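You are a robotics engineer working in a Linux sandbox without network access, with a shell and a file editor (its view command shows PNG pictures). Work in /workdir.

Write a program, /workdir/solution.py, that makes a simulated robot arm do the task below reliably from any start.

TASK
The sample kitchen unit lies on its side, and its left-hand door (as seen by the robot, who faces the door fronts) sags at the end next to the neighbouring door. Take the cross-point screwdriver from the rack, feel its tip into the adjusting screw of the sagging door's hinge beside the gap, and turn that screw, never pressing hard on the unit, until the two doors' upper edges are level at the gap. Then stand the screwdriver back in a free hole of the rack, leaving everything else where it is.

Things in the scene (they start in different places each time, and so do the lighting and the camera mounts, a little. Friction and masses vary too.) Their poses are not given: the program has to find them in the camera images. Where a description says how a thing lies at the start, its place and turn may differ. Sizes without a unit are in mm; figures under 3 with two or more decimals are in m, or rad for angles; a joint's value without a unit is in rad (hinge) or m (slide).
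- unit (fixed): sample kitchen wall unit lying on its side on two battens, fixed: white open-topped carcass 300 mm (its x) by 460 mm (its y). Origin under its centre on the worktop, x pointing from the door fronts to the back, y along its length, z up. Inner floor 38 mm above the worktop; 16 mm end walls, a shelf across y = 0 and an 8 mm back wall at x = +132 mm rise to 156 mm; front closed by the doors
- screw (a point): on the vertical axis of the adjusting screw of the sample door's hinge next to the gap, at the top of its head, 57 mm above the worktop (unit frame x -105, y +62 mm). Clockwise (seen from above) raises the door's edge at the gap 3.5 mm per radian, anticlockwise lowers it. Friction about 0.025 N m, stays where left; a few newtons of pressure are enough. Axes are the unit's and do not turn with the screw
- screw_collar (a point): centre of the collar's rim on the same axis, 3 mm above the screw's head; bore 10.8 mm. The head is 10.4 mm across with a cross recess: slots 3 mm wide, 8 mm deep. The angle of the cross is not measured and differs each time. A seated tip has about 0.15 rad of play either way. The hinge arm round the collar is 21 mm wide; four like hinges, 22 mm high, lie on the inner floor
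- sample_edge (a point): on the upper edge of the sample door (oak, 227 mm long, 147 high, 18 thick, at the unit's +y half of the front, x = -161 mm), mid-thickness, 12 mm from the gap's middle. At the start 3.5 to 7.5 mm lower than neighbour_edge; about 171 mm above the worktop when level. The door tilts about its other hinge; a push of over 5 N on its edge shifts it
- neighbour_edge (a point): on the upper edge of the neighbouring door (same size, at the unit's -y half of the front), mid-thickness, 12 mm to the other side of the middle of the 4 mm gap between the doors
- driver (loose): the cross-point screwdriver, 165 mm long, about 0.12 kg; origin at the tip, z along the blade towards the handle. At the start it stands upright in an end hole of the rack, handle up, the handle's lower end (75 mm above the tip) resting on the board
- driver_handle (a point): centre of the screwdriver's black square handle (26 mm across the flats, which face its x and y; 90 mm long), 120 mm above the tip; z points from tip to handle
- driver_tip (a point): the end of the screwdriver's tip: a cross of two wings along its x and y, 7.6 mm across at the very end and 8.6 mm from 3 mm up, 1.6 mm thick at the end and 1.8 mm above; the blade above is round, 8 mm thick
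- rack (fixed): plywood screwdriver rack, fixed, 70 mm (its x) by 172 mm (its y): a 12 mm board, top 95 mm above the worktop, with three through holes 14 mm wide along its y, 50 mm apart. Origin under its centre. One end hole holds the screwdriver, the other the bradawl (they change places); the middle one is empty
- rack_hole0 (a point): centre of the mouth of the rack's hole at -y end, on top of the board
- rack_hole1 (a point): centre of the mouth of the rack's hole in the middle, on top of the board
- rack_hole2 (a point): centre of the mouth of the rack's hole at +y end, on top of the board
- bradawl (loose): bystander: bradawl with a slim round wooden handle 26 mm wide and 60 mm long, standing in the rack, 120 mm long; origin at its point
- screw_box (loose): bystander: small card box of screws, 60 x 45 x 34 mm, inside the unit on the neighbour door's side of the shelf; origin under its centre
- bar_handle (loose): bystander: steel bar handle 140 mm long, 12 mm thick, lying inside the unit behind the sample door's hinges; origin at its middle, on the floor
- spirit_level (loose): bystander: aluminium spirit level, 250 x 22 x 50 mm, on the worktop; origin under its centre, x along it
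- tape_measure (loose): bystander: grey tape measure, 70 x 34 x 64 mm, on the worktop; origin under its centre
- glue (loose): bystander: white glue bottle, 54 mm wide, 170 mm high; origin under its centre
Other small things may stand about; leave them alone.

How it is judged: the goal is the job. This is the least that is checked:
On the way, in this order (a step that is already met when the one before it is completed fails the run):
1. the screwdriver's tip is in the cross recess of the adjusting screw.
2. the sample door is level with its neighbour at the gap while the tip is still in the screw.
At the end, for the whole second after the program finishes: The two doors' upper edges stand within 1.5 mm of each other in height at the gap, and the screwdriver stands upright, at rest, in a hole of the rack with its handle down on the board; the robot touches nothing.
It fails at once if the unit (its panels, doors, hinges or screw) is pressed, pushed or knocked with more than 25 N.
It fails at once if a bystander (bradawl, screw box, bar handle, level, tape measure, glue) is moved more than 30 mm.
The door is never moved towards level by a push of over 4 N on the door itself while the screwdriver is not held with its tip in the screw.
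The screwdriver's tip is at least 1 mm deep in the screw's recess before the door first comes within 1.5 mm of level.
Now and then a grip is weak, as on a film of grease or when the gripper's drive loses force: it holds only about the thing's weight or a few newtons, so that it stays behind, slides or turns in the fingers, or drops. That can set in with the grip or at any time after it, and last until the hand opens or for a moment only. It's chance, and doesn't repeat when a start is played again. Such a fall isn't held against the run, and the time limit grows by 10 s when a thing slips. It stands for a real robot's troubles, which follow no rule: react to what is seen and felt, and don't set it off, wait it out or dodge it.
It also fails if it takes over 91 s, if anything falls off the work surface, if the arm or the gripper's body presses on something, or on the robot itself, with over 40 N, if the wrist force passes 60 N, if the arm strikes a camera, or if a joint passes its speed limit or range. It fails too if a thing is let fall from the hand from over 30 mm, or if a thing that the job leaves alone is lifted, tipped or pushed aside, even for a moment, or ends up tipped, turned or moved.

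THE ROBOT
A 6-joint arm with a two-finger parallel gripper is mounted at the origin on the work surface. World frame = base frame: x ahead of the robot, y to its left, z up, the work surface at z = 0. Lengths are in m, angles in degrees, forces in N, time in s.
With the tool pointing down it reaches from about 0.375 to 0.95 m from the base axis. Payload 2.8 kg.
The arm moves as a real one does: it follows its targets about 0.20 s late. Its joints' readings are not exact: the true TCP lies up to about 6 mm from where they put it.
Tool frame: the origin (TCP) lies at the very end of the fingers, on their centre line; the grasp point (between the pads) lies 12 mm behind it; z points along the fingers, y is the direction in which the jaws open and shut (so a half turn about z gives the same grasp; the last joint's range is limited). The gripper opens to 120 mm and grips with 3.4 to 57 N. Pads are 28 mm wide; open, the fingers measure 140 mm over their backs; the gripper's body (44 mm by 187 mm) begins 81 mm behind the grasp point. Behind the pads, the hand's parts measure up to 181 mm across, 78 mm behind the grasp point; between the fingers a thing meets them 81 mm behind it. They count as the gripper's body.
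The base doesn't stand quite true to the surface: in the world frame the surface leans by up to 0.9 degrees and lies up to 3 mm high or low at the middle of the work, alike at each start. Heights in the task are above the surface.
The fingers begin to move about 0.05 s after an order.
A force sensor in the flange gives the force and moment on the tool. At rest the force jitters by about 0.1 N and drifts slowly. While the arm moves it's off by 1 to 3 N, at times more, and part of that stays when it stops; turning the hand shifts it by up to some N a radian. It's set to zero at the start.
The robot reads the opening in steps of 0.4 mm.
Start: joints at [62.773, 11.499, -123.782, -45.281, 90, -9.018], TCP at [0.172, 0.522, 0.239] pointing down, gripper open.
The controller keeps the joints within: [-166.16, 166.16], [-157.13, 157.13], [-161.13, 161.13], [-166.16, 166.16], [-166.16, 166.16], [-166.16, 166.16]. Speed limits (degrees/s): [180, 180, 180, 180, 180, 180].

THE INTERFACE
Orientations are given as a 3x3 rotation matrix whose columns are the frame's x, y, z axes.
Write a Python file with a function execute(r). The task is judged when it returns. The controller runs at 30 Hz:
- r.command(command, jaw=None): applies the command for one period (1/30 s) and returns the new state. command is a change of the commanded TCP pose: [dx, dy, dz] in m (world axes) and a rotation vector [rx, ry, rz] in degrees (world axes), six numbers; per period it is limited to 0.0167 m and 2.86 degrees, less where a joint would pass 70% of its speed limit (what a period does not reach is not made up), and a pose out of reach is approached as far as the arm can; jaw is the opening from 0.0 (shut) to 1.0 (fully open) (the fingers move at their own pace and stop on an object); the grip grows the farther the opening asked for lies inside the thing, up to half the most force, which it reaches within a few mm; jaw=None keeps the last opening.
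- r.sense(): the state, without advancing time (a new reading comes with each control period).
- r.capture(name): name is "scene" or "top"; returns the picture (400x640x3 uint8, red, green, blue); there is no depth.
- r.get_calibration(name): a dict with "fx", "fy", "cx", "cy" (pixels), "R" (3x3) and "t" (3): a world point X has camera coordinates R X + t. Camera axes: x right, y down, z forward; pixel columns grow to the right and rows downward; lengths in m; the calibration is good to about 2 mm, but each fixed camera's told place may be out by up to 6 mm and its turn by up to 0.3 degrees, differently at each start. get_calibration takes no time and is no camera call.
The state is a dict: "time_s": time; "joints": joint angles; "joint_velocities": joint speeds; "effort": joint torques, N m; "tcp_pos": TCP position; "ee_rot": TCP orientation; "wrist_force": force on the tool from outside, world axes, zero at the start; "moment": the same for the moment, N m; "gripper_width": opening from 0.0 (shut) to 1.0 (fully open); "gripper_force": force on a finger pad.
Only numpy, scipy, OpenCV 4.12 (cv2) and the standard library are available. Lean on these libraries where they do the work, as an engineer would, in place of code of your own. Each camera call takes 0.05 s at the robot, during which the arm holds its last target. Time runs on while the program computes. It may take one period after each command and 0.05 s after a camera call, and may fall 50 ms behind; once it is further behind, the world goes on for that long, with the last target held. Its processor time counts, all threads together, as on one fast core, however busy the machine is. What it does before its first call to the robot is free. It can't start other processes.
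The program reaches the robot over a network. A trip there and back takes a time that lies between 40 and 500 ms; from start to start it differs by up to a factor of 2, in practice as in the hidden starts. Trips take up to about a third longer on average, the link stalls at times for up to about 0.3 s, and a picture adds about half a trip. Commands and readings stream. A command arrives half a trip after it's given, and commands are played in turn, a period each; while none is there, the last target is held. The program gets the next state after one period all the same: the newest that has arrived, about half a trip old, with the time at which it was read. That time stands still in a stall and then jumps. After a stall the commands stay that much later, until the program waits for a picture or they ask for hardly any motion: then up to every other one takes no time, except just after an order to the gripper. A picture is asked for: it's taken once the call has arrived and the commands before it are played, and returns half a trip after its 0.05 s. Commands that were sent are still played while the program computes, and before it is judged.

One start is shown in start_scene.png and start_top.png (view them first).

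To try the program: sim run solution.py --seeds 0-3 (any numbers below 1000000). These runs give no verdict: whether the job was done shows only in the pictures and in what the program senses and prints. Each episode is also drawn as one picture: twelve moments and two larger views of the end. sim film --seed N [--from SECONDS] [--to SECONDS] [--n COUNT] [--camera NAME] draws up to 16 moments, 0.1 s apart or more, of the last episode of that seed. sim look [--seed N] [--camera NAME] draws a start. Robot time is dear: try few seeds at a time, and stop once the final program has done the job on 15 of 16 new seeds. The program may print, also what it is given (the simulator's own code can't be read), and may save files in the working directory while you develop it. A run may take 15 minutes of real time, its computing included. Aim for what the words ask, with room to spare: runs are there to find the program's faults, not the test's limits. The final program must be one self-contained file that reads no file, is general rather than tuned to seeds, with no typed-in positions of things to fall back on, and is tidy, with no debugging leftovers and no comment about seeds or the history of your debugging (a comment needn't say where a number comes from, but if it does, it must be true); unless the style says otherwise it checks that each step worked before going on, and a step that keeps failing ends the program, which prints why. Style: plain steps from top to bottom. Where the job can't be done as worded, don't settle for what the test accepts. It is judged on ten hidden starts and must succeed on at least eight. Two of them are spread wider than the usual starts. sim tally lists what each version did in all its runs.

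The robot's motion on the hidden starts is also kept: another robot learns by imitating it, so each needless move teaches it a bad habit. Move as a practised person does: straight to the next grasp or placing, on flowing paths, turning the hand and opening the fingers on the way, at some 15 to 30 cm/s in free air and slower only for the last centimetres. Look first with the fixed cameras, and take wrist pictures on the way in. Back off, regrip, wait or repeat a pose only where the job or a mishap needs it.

View /workdir/start_scene.png

View /workdir/start_top.png

```bash
cd /workdir; ls -la; sim --help; sim run --help; sim look --help; sim film --help; nproc; python3 -c "import cv2,scipy,matplotlib"
```

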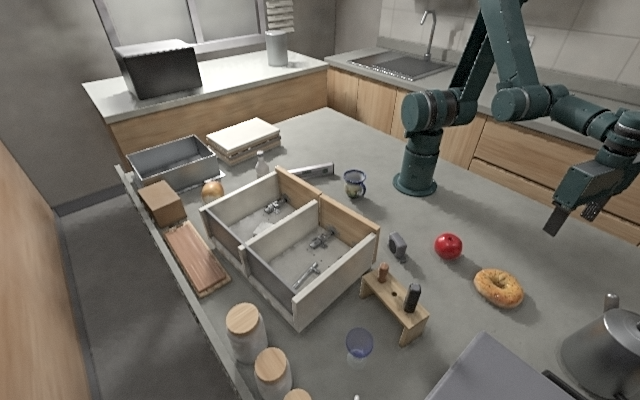

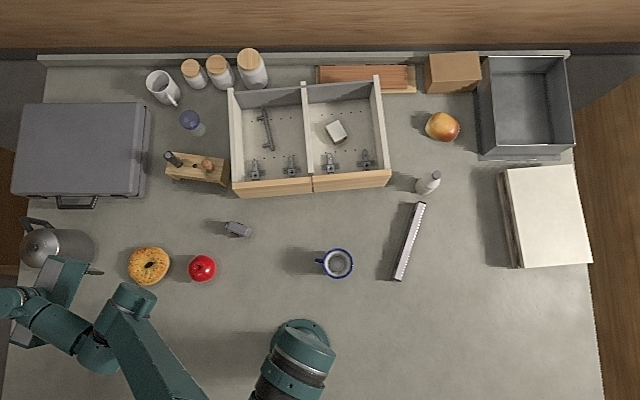

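```text
total 728
drwxr-xr-x  3 agent agent   4096 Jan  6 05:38 .
drwxr-xr-x 23 root  root    4096 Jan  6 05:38 ..
drwxr-xr-x  2 agent agent   4096 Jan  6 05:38 pics
-rw-r--r--  1 agent agent 362235 Jan  1  1970 start_scene.png
-rw-r--r--  1 agent agent 365050 Jan  1  1970 start_top.png
usage: sim [-h] {run,look,film,tally} ...

positional arguments:
  {run,look,film,tally}

options:
  -h, --help            show this help message and exit
usage: sim run [-h] [--seeds SEEDS] [--film] program

positional arguments:
  program

options:
  -h, --help     show this help message and exit
  --seeds SEEDS
  --film
usage: sim look [-h] [--seed SEED] [--camera CAMERA]

options:
  -h, --help       show this help message and exit
  --seed SEED
  --camera CAMERA
usage: sim film [-h] [--seed SEED] [--from START] [--to STOP] [--n N]
                [--camera CAMERA]

options:
  -h, --help       show this help message and exit
  --seed SEED
  --from START
  --to STOP
  --n N
  --camera CAMERA
4
Traceback (most recent call last):
  File "<string>", line 1, in <module>
    import cv2,scipy,matplotlib
ModuleNotFoundError: No module named 'matplotlib'
```

```bash
cd /workdir; mkdir -p data; cat > grab.py <<'E'
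import numpy as np, cv2, pickle, os, glob
def execute(r):
    d={}
    s=r.sense(); print(s)
    for n in ("scene","top"):
        d[n]=r.capture(n); d[n+"_cal"]=r.get_calibration(n); print(n,r.sense()["time_s"],d[n+"_cal"])
    d["top2"]=r.capture("top"); d["scene2"]=r.capture("scene")
    k=int(abs(d["top_cal"]["t"][0])*1e7)%100000
    print("key",k)
    pickle.dump(d,open("data/g%d.pkl"%k,"wb"))
E
time sim run grab.py --seeds 0-1; ls data pics; sim look --seed 2; sim look --seed 2 --camera foo; ls pics
```

```text
seed 0: ran (2.3 s)
  peaks (forces smoothed over 0.04 s; joint_speed as a share of its limit): {'wrist_N': 1.05, 'joint_speed': 0.01}
  printed:
    {'time_s': 0.0, 'joints': array([  62.77644773,   11.78316071, -124.1696593 ,  -45.00597671,
             90.00182815,   -9.02084422]), 'joint_velocities': array([ 0.0350157 ,  0.80811837, -1.55097929,  0.95391076, -0.25761187,
            0.00832732]), 'effort': array([-3.90043555e-01, -2.30139801e+01,  1.53479724e+01, -3.81112820e+00,
            1.37955445e-03,  1.84341928e-03]), 'tcp_pos': array([0.16949892, 0.51798868, 0.23179249]), 'ee_rot': array([[ 0.31231816,  0.94994726, -0.00758786],
           [ 0.94983745, -0.31239932, -0.01467971],
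           [-0.01631539, -0.00262249, -0.99986346]]), 'wrist_force': array([0., 0., 0.]), 'moment': array([-4.75420733e-05, -6.68932160e-04,  4.04644020e-04]), 'gripper_force': 0.0, 'gripper_width': 0.9997834776815455}
    scene 0.1833 {'fx': 298.9923360674191, 'fy': 298.9923360674191, 'cx': 317.68497188618454, 'cy': 196.97109422222164, 'R': array([[-0.75917925,  0.65069757,  0.01547688],
           [ 0.41373122,  0.50079028, -0.76028651],
           [-0.50246726, -0.57079047, -0.64940349]]), 't': array([ 0.38053036, -0.0683851 ,  1.30673301])}
    top 0.4417 {'fx': 393.2480657411868, 'fy': 393.2480657411868, 'cx': 318.8493291156521, 'cy': 199.5686956201245, 'R': array([[-2.38594375e-02, -9.99714854e-01, -9.68953657e-04],
           [-9.75445098e-01,  2.34924577e-02, -2.18986222e-01],
           [ 2.18946542e-01, -4.27972698e-03, -9.75727470e-01]]), 't': array([-0.06885958,  0.48077695,  1.15847867])}
    key 88595
seed 1: ran (2.14 s)
  peaks (forces smoothed over 0.04 s; joint_speed as a share of its limit): {'wrist_N': 1.05, 'joint_speed': 0.01}
  printed:
    {'time_s': 0.0, 'joints': array([  62.7776119 ,   11.78422762, -124.17128284,  -45.00713551,
             90.00215701,   -9.01776494]), 'joint_velocities': array([-0.11590458,  0.91450665, -1.5187906 ,  1.03565852,  0.16235217,
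            0.19875406]), 'effort': array([-3.88886151e-01, -2.30209789e+01,  1.53506140e+01, -3.81033557e+00,
            7.27742926e-03,  4.67874330e-03]), 'tcp_pos': array([0.16948199, 0.5179827 , 0.23177361]), 'ee_rot': array([[ 0.31234973,  0.94993674, -0.00760489],
           [ 0.94982663, -0.31243121, -0.014701  ],
           [-0.01634103, -0.00263147, -0.99986301]]), 'wrist_force': array([0., 0., 0.]), 'moment': array([0.0077533 , 0.00516857, 0.00292153]), 'gripper_force': 0.0, 'gripper_width': 0.9997834776815455}
    scene 0.1583 {'fx': 298.9923360674191, 'fy': 298.9923360674191, 'cx': 317.68497188618454, 'cy': 196.97109422222164, 'R': array([[-0.74063075,  0.671784  ,  0.01312804],
           [ 0.42395107,  0.48237872, -0.76653523],
           [-0.52127879, -0.56215392, -0.64206806]]), 't': array([ 0.36978603, -0.08367327,  1.27919545])}
    top 0.3583 {'fx': 393.2480657411868, 'fy': 393.2480657411868, 'cx': 318.8493291156521, 'cy': 199.5686956201245, 'R': array([[-3.82920988e-02, -9.99230184e-01, -8.52966848e-03],
           [-9.73278404e-01,  3.92289316e-02, -2.26252600e-01],
           [ 2.26413037e-01, -3.61944777e-04, -9.74031317e-01]]), 't': array([-0.04629008,  0.47804013,  1.17967779])}
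    key 62900
2 run
data:
g62900.pkl
g88595.pkl

pics:
picture: /workdir/pics/look_1.png
look_1.png

real	0m5.270s
user	0m0.038s
sys	0m0.020s
refused: cameras: scene, top
```

```bash
cd /workdir; sed -i 's/; print(s)//; s/; print(n,r.sense.*$//' grab.py; sim run grab.py --seeds 2-17 > g.log; python3 - <<'E'
import re,os,pickle,cv2,numpy as np
os.rename('data/g88595.pkl','data/s0.pkl');os.rename('data/g62900.pkl','data/s1.pkl')
for s,k in re.findall(r'seed (\d+):.*?key (\d+)',open('g.log').read(),re.S): os.rename(f'data/g{k}.pkl',f'data/s{s}.pkl')
D=[pickle.load(open(f'data/s{i}.pkl','rb')) for i in range(18)]
for n in('top','scene'):
    cv2.imwrite(f'pics/all_{n}.png',np.vstack([np.hstack([D[i*3+j][n] for j in range(3)]) for i in range(4)])[:,:,::-1])
for d in D:
    print([np.round(-d[n+'_cal']['R'].T@d[n+'_cal']['t'],3) for n in('top','scene')], np.std(d['top'].astype(float)-d['top2']))
E
```

View /workdir/pics/all_top.png

View /workdir/pics/all_scene.png

```text
[array([ 0.214, -0.075,  1.236]), array([0.974, 0.533, 0.791])] 3.2019751408525545
[array([ 0.196, -0.065,  1.257]), array([0.976, 0.511, 0.752])] 3.3184736583101633
[array([ 0.208, -0.048,  1.262]), array([0.993, 0.539, 0.776])] 3.732343429043467
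[array([ 0.221, -0.064,  1.263]), array([0.992, 0.523, 0.778])] 3.2947235603764273
[array([ 0.197, -0.078,  1.26 ]), array([0.99 , 0.548, 0.777])] 3.465158081781636
[array([ 0.206, -0.053,  1.248]), array([0.98 , 0.52 , 0.777])] 3.699731207148338
[array([ 0.233, -0.079,  1.25 ]), array([0.975, 0.527, 0.783])] 3.5189192665452986
[array([ 0.193, -0.074,  1.241]), array([0.968, 0.515, 0.752])] 3.257345476341021
[array([ 0.228, -0.056,  1.252]), array([1.007, 0.532, 0.751])] 3.600603932191373
[array([ 0.207, -0.065,  1.261]), array([0.981, 0.54 , 0.763])] 3.4268518456102073
[array([ 0.233, -0.074,  1.267]), array([0.977, 0.537, 0.775])] 3.550499854399361
[array([ 0.203, -0.073,  1.267]), array([0.968, 0.549, 0.776])] 3.207628038786842
[array([ 0.216, -0.058,  1.25 ]), array([0.98 , 0.538, 0.786])] 3.5226383951396896
[array([ 0.231, -0.067,  1.263]), array([0.998, 0.534, 0.78 ])] 3.4786627626542153
[array([ 0.228, -0.065,  1.254]), array([0.992, 0.522, 0.77 ])] 3.8277189410412085
[array([ 0.204, -0.061,  1.262]), array([0.975, 0.508, 0.762])] 4.884736650874345
[array([ 0.207, -0.087,  1.259]), array([0.998, 0.529, 0.763])] 3.5526338160243904
[array([ 0.234, -0.053,  1.247]), array([0.987, 0.517, 0.776])] 3.290744677969334
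```

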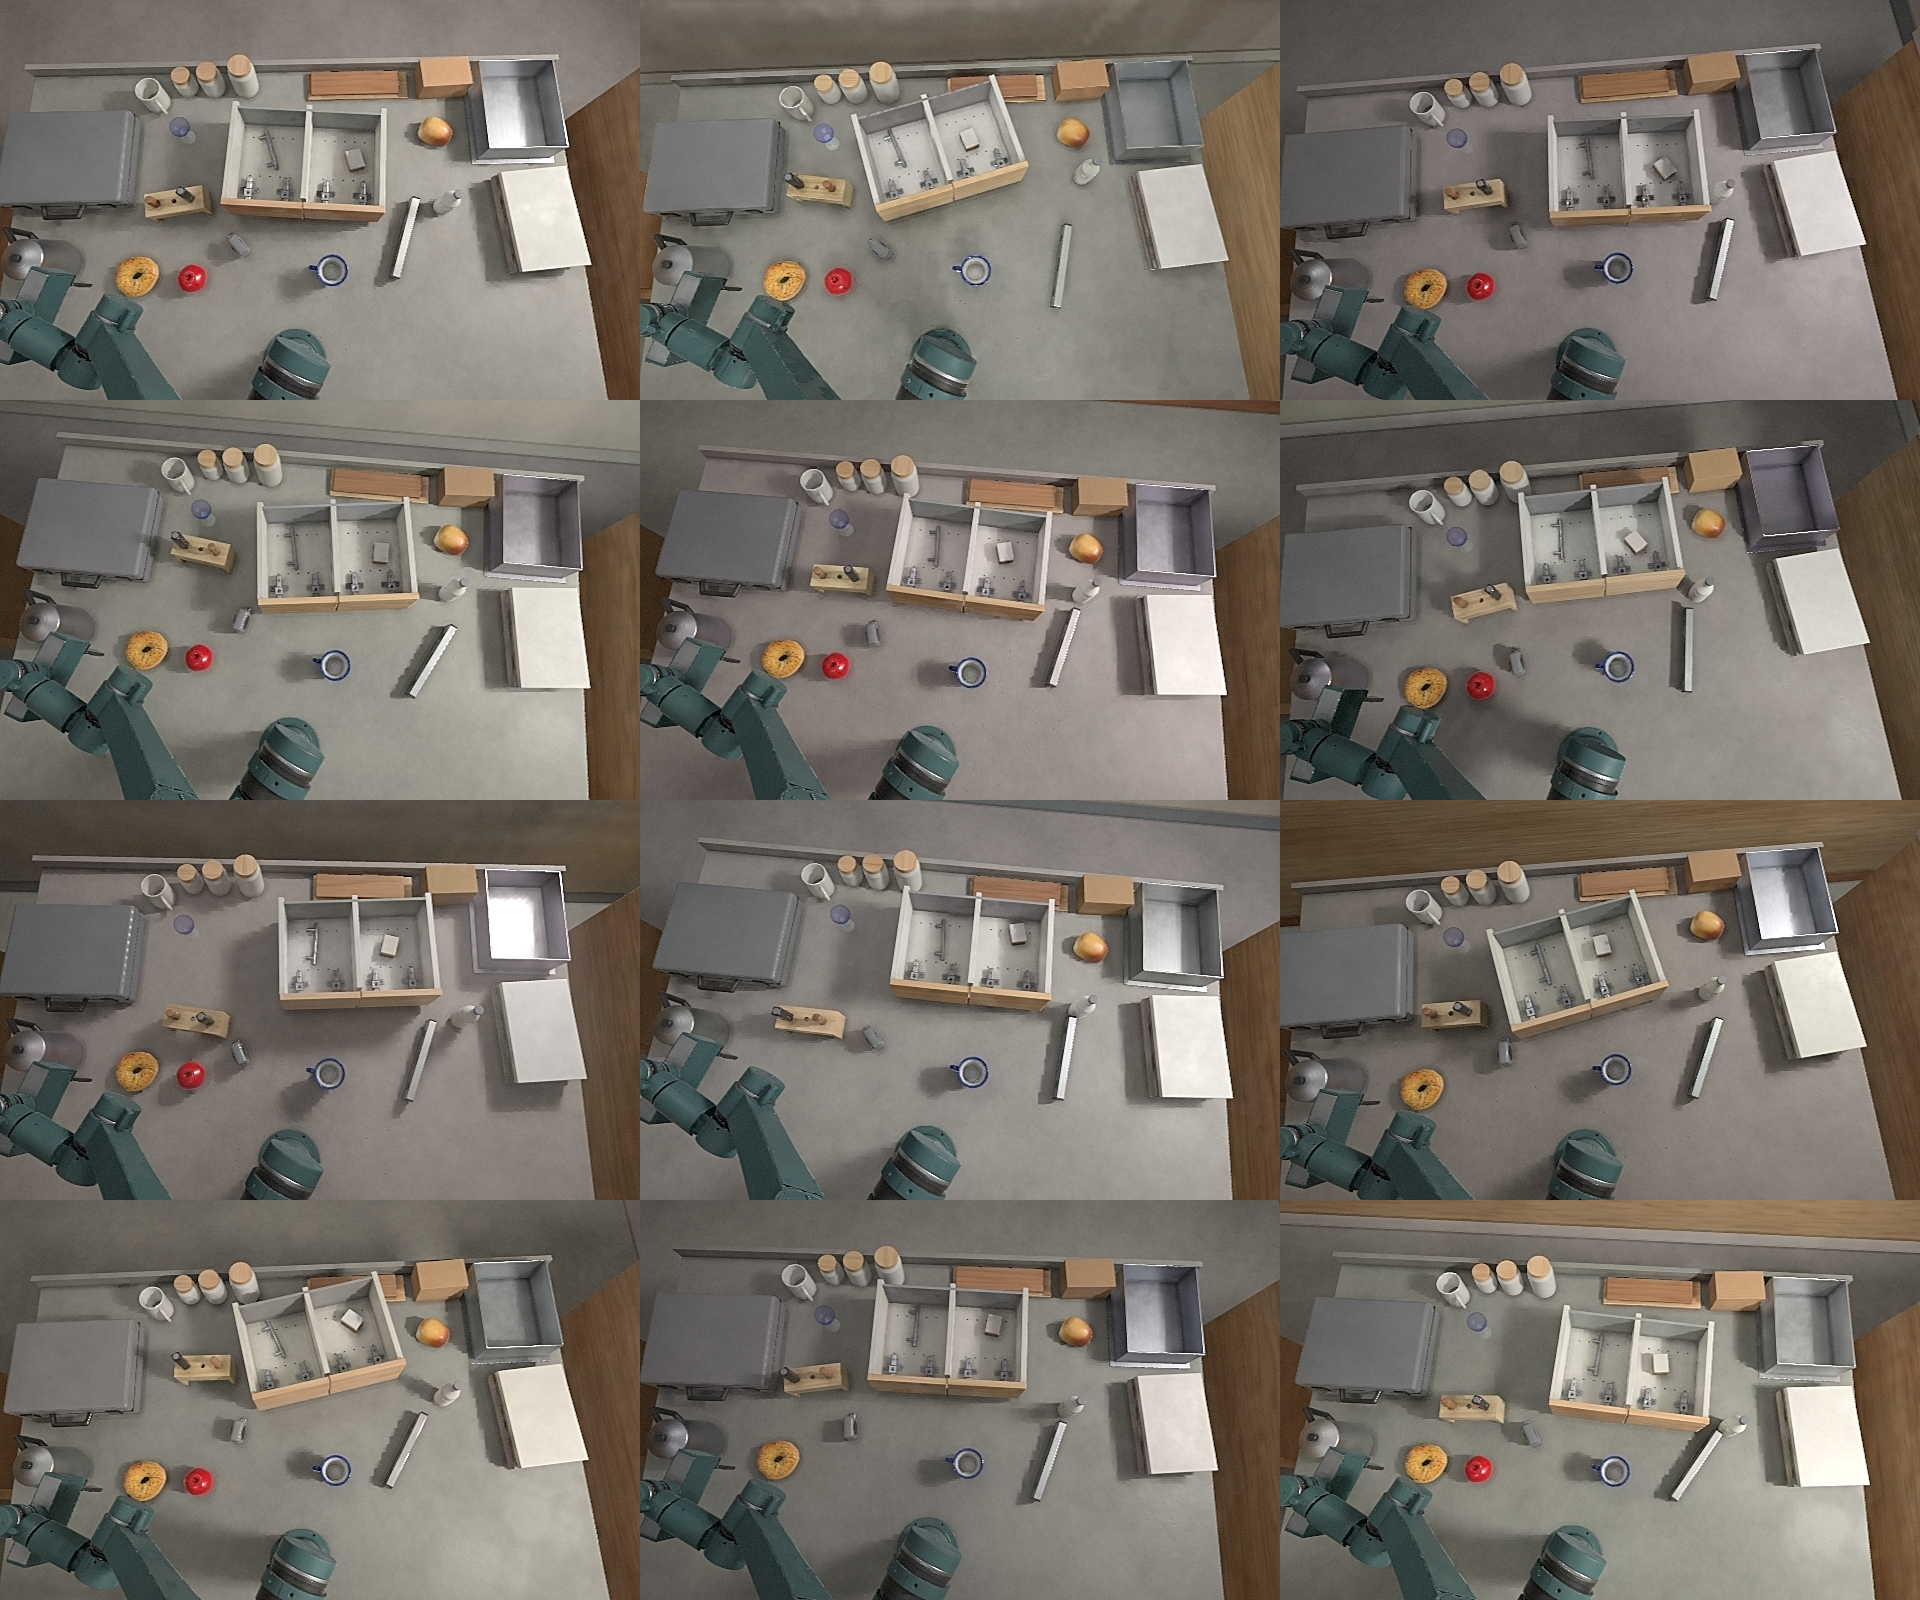

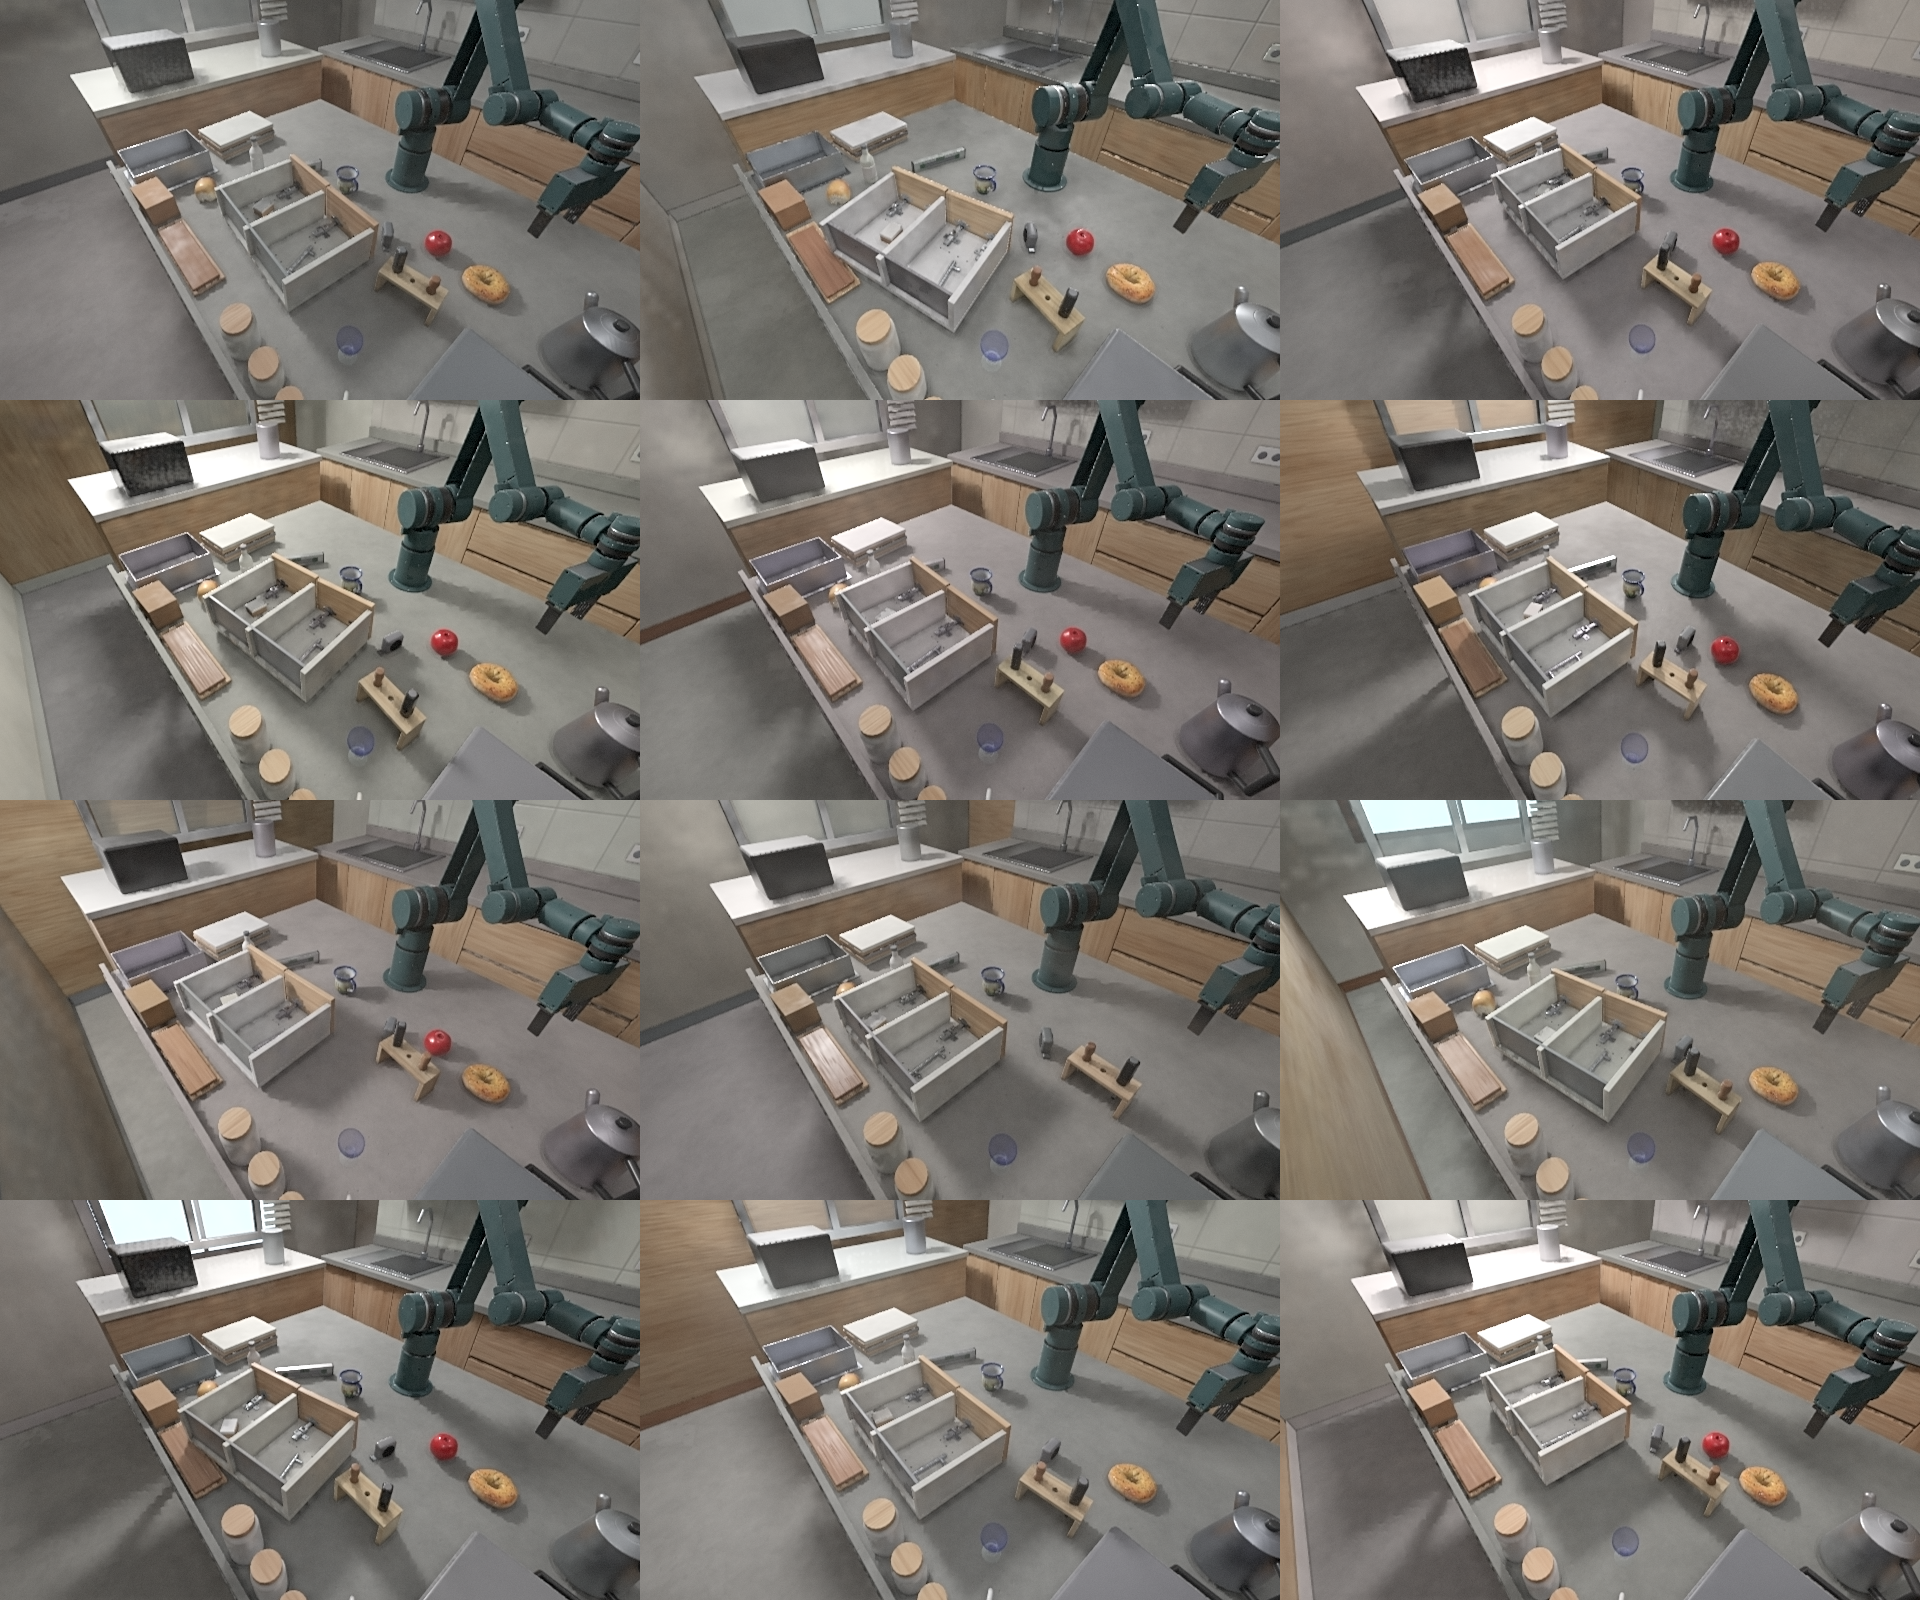

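```bash
cd /workdir; python3 - <<'E'
import pickle,cv2,numpy as np
d=pickle.load(open('data/s3.pkl','rb'))
a=(d['top'].astype(float)+d['top2'])/2; b=(d['scene'].astype(float)+d['scene2'])/2
cv2.imwrite('pics/z1.png',cv2.resize(a[85:230,155:435,::-1],None,fx=6,fy=6,interpolation=cv2.INTER_CUBIC))
cv2.imwrite('pics/z2.png',cv2.resize(b[145:360,190:440,::-1],None,fx=6,fy=6,interpolation=cv2.INTER_CUBIC))
E
```

View /workdir/pics/z1.png

View /workdir/pics/z2.png

```text
[ WARN:0@0.048] global loadsave.cpp:1063 imwrite_ Unsupported depth image for selected encoder is fallbacked to CV_8U.
```

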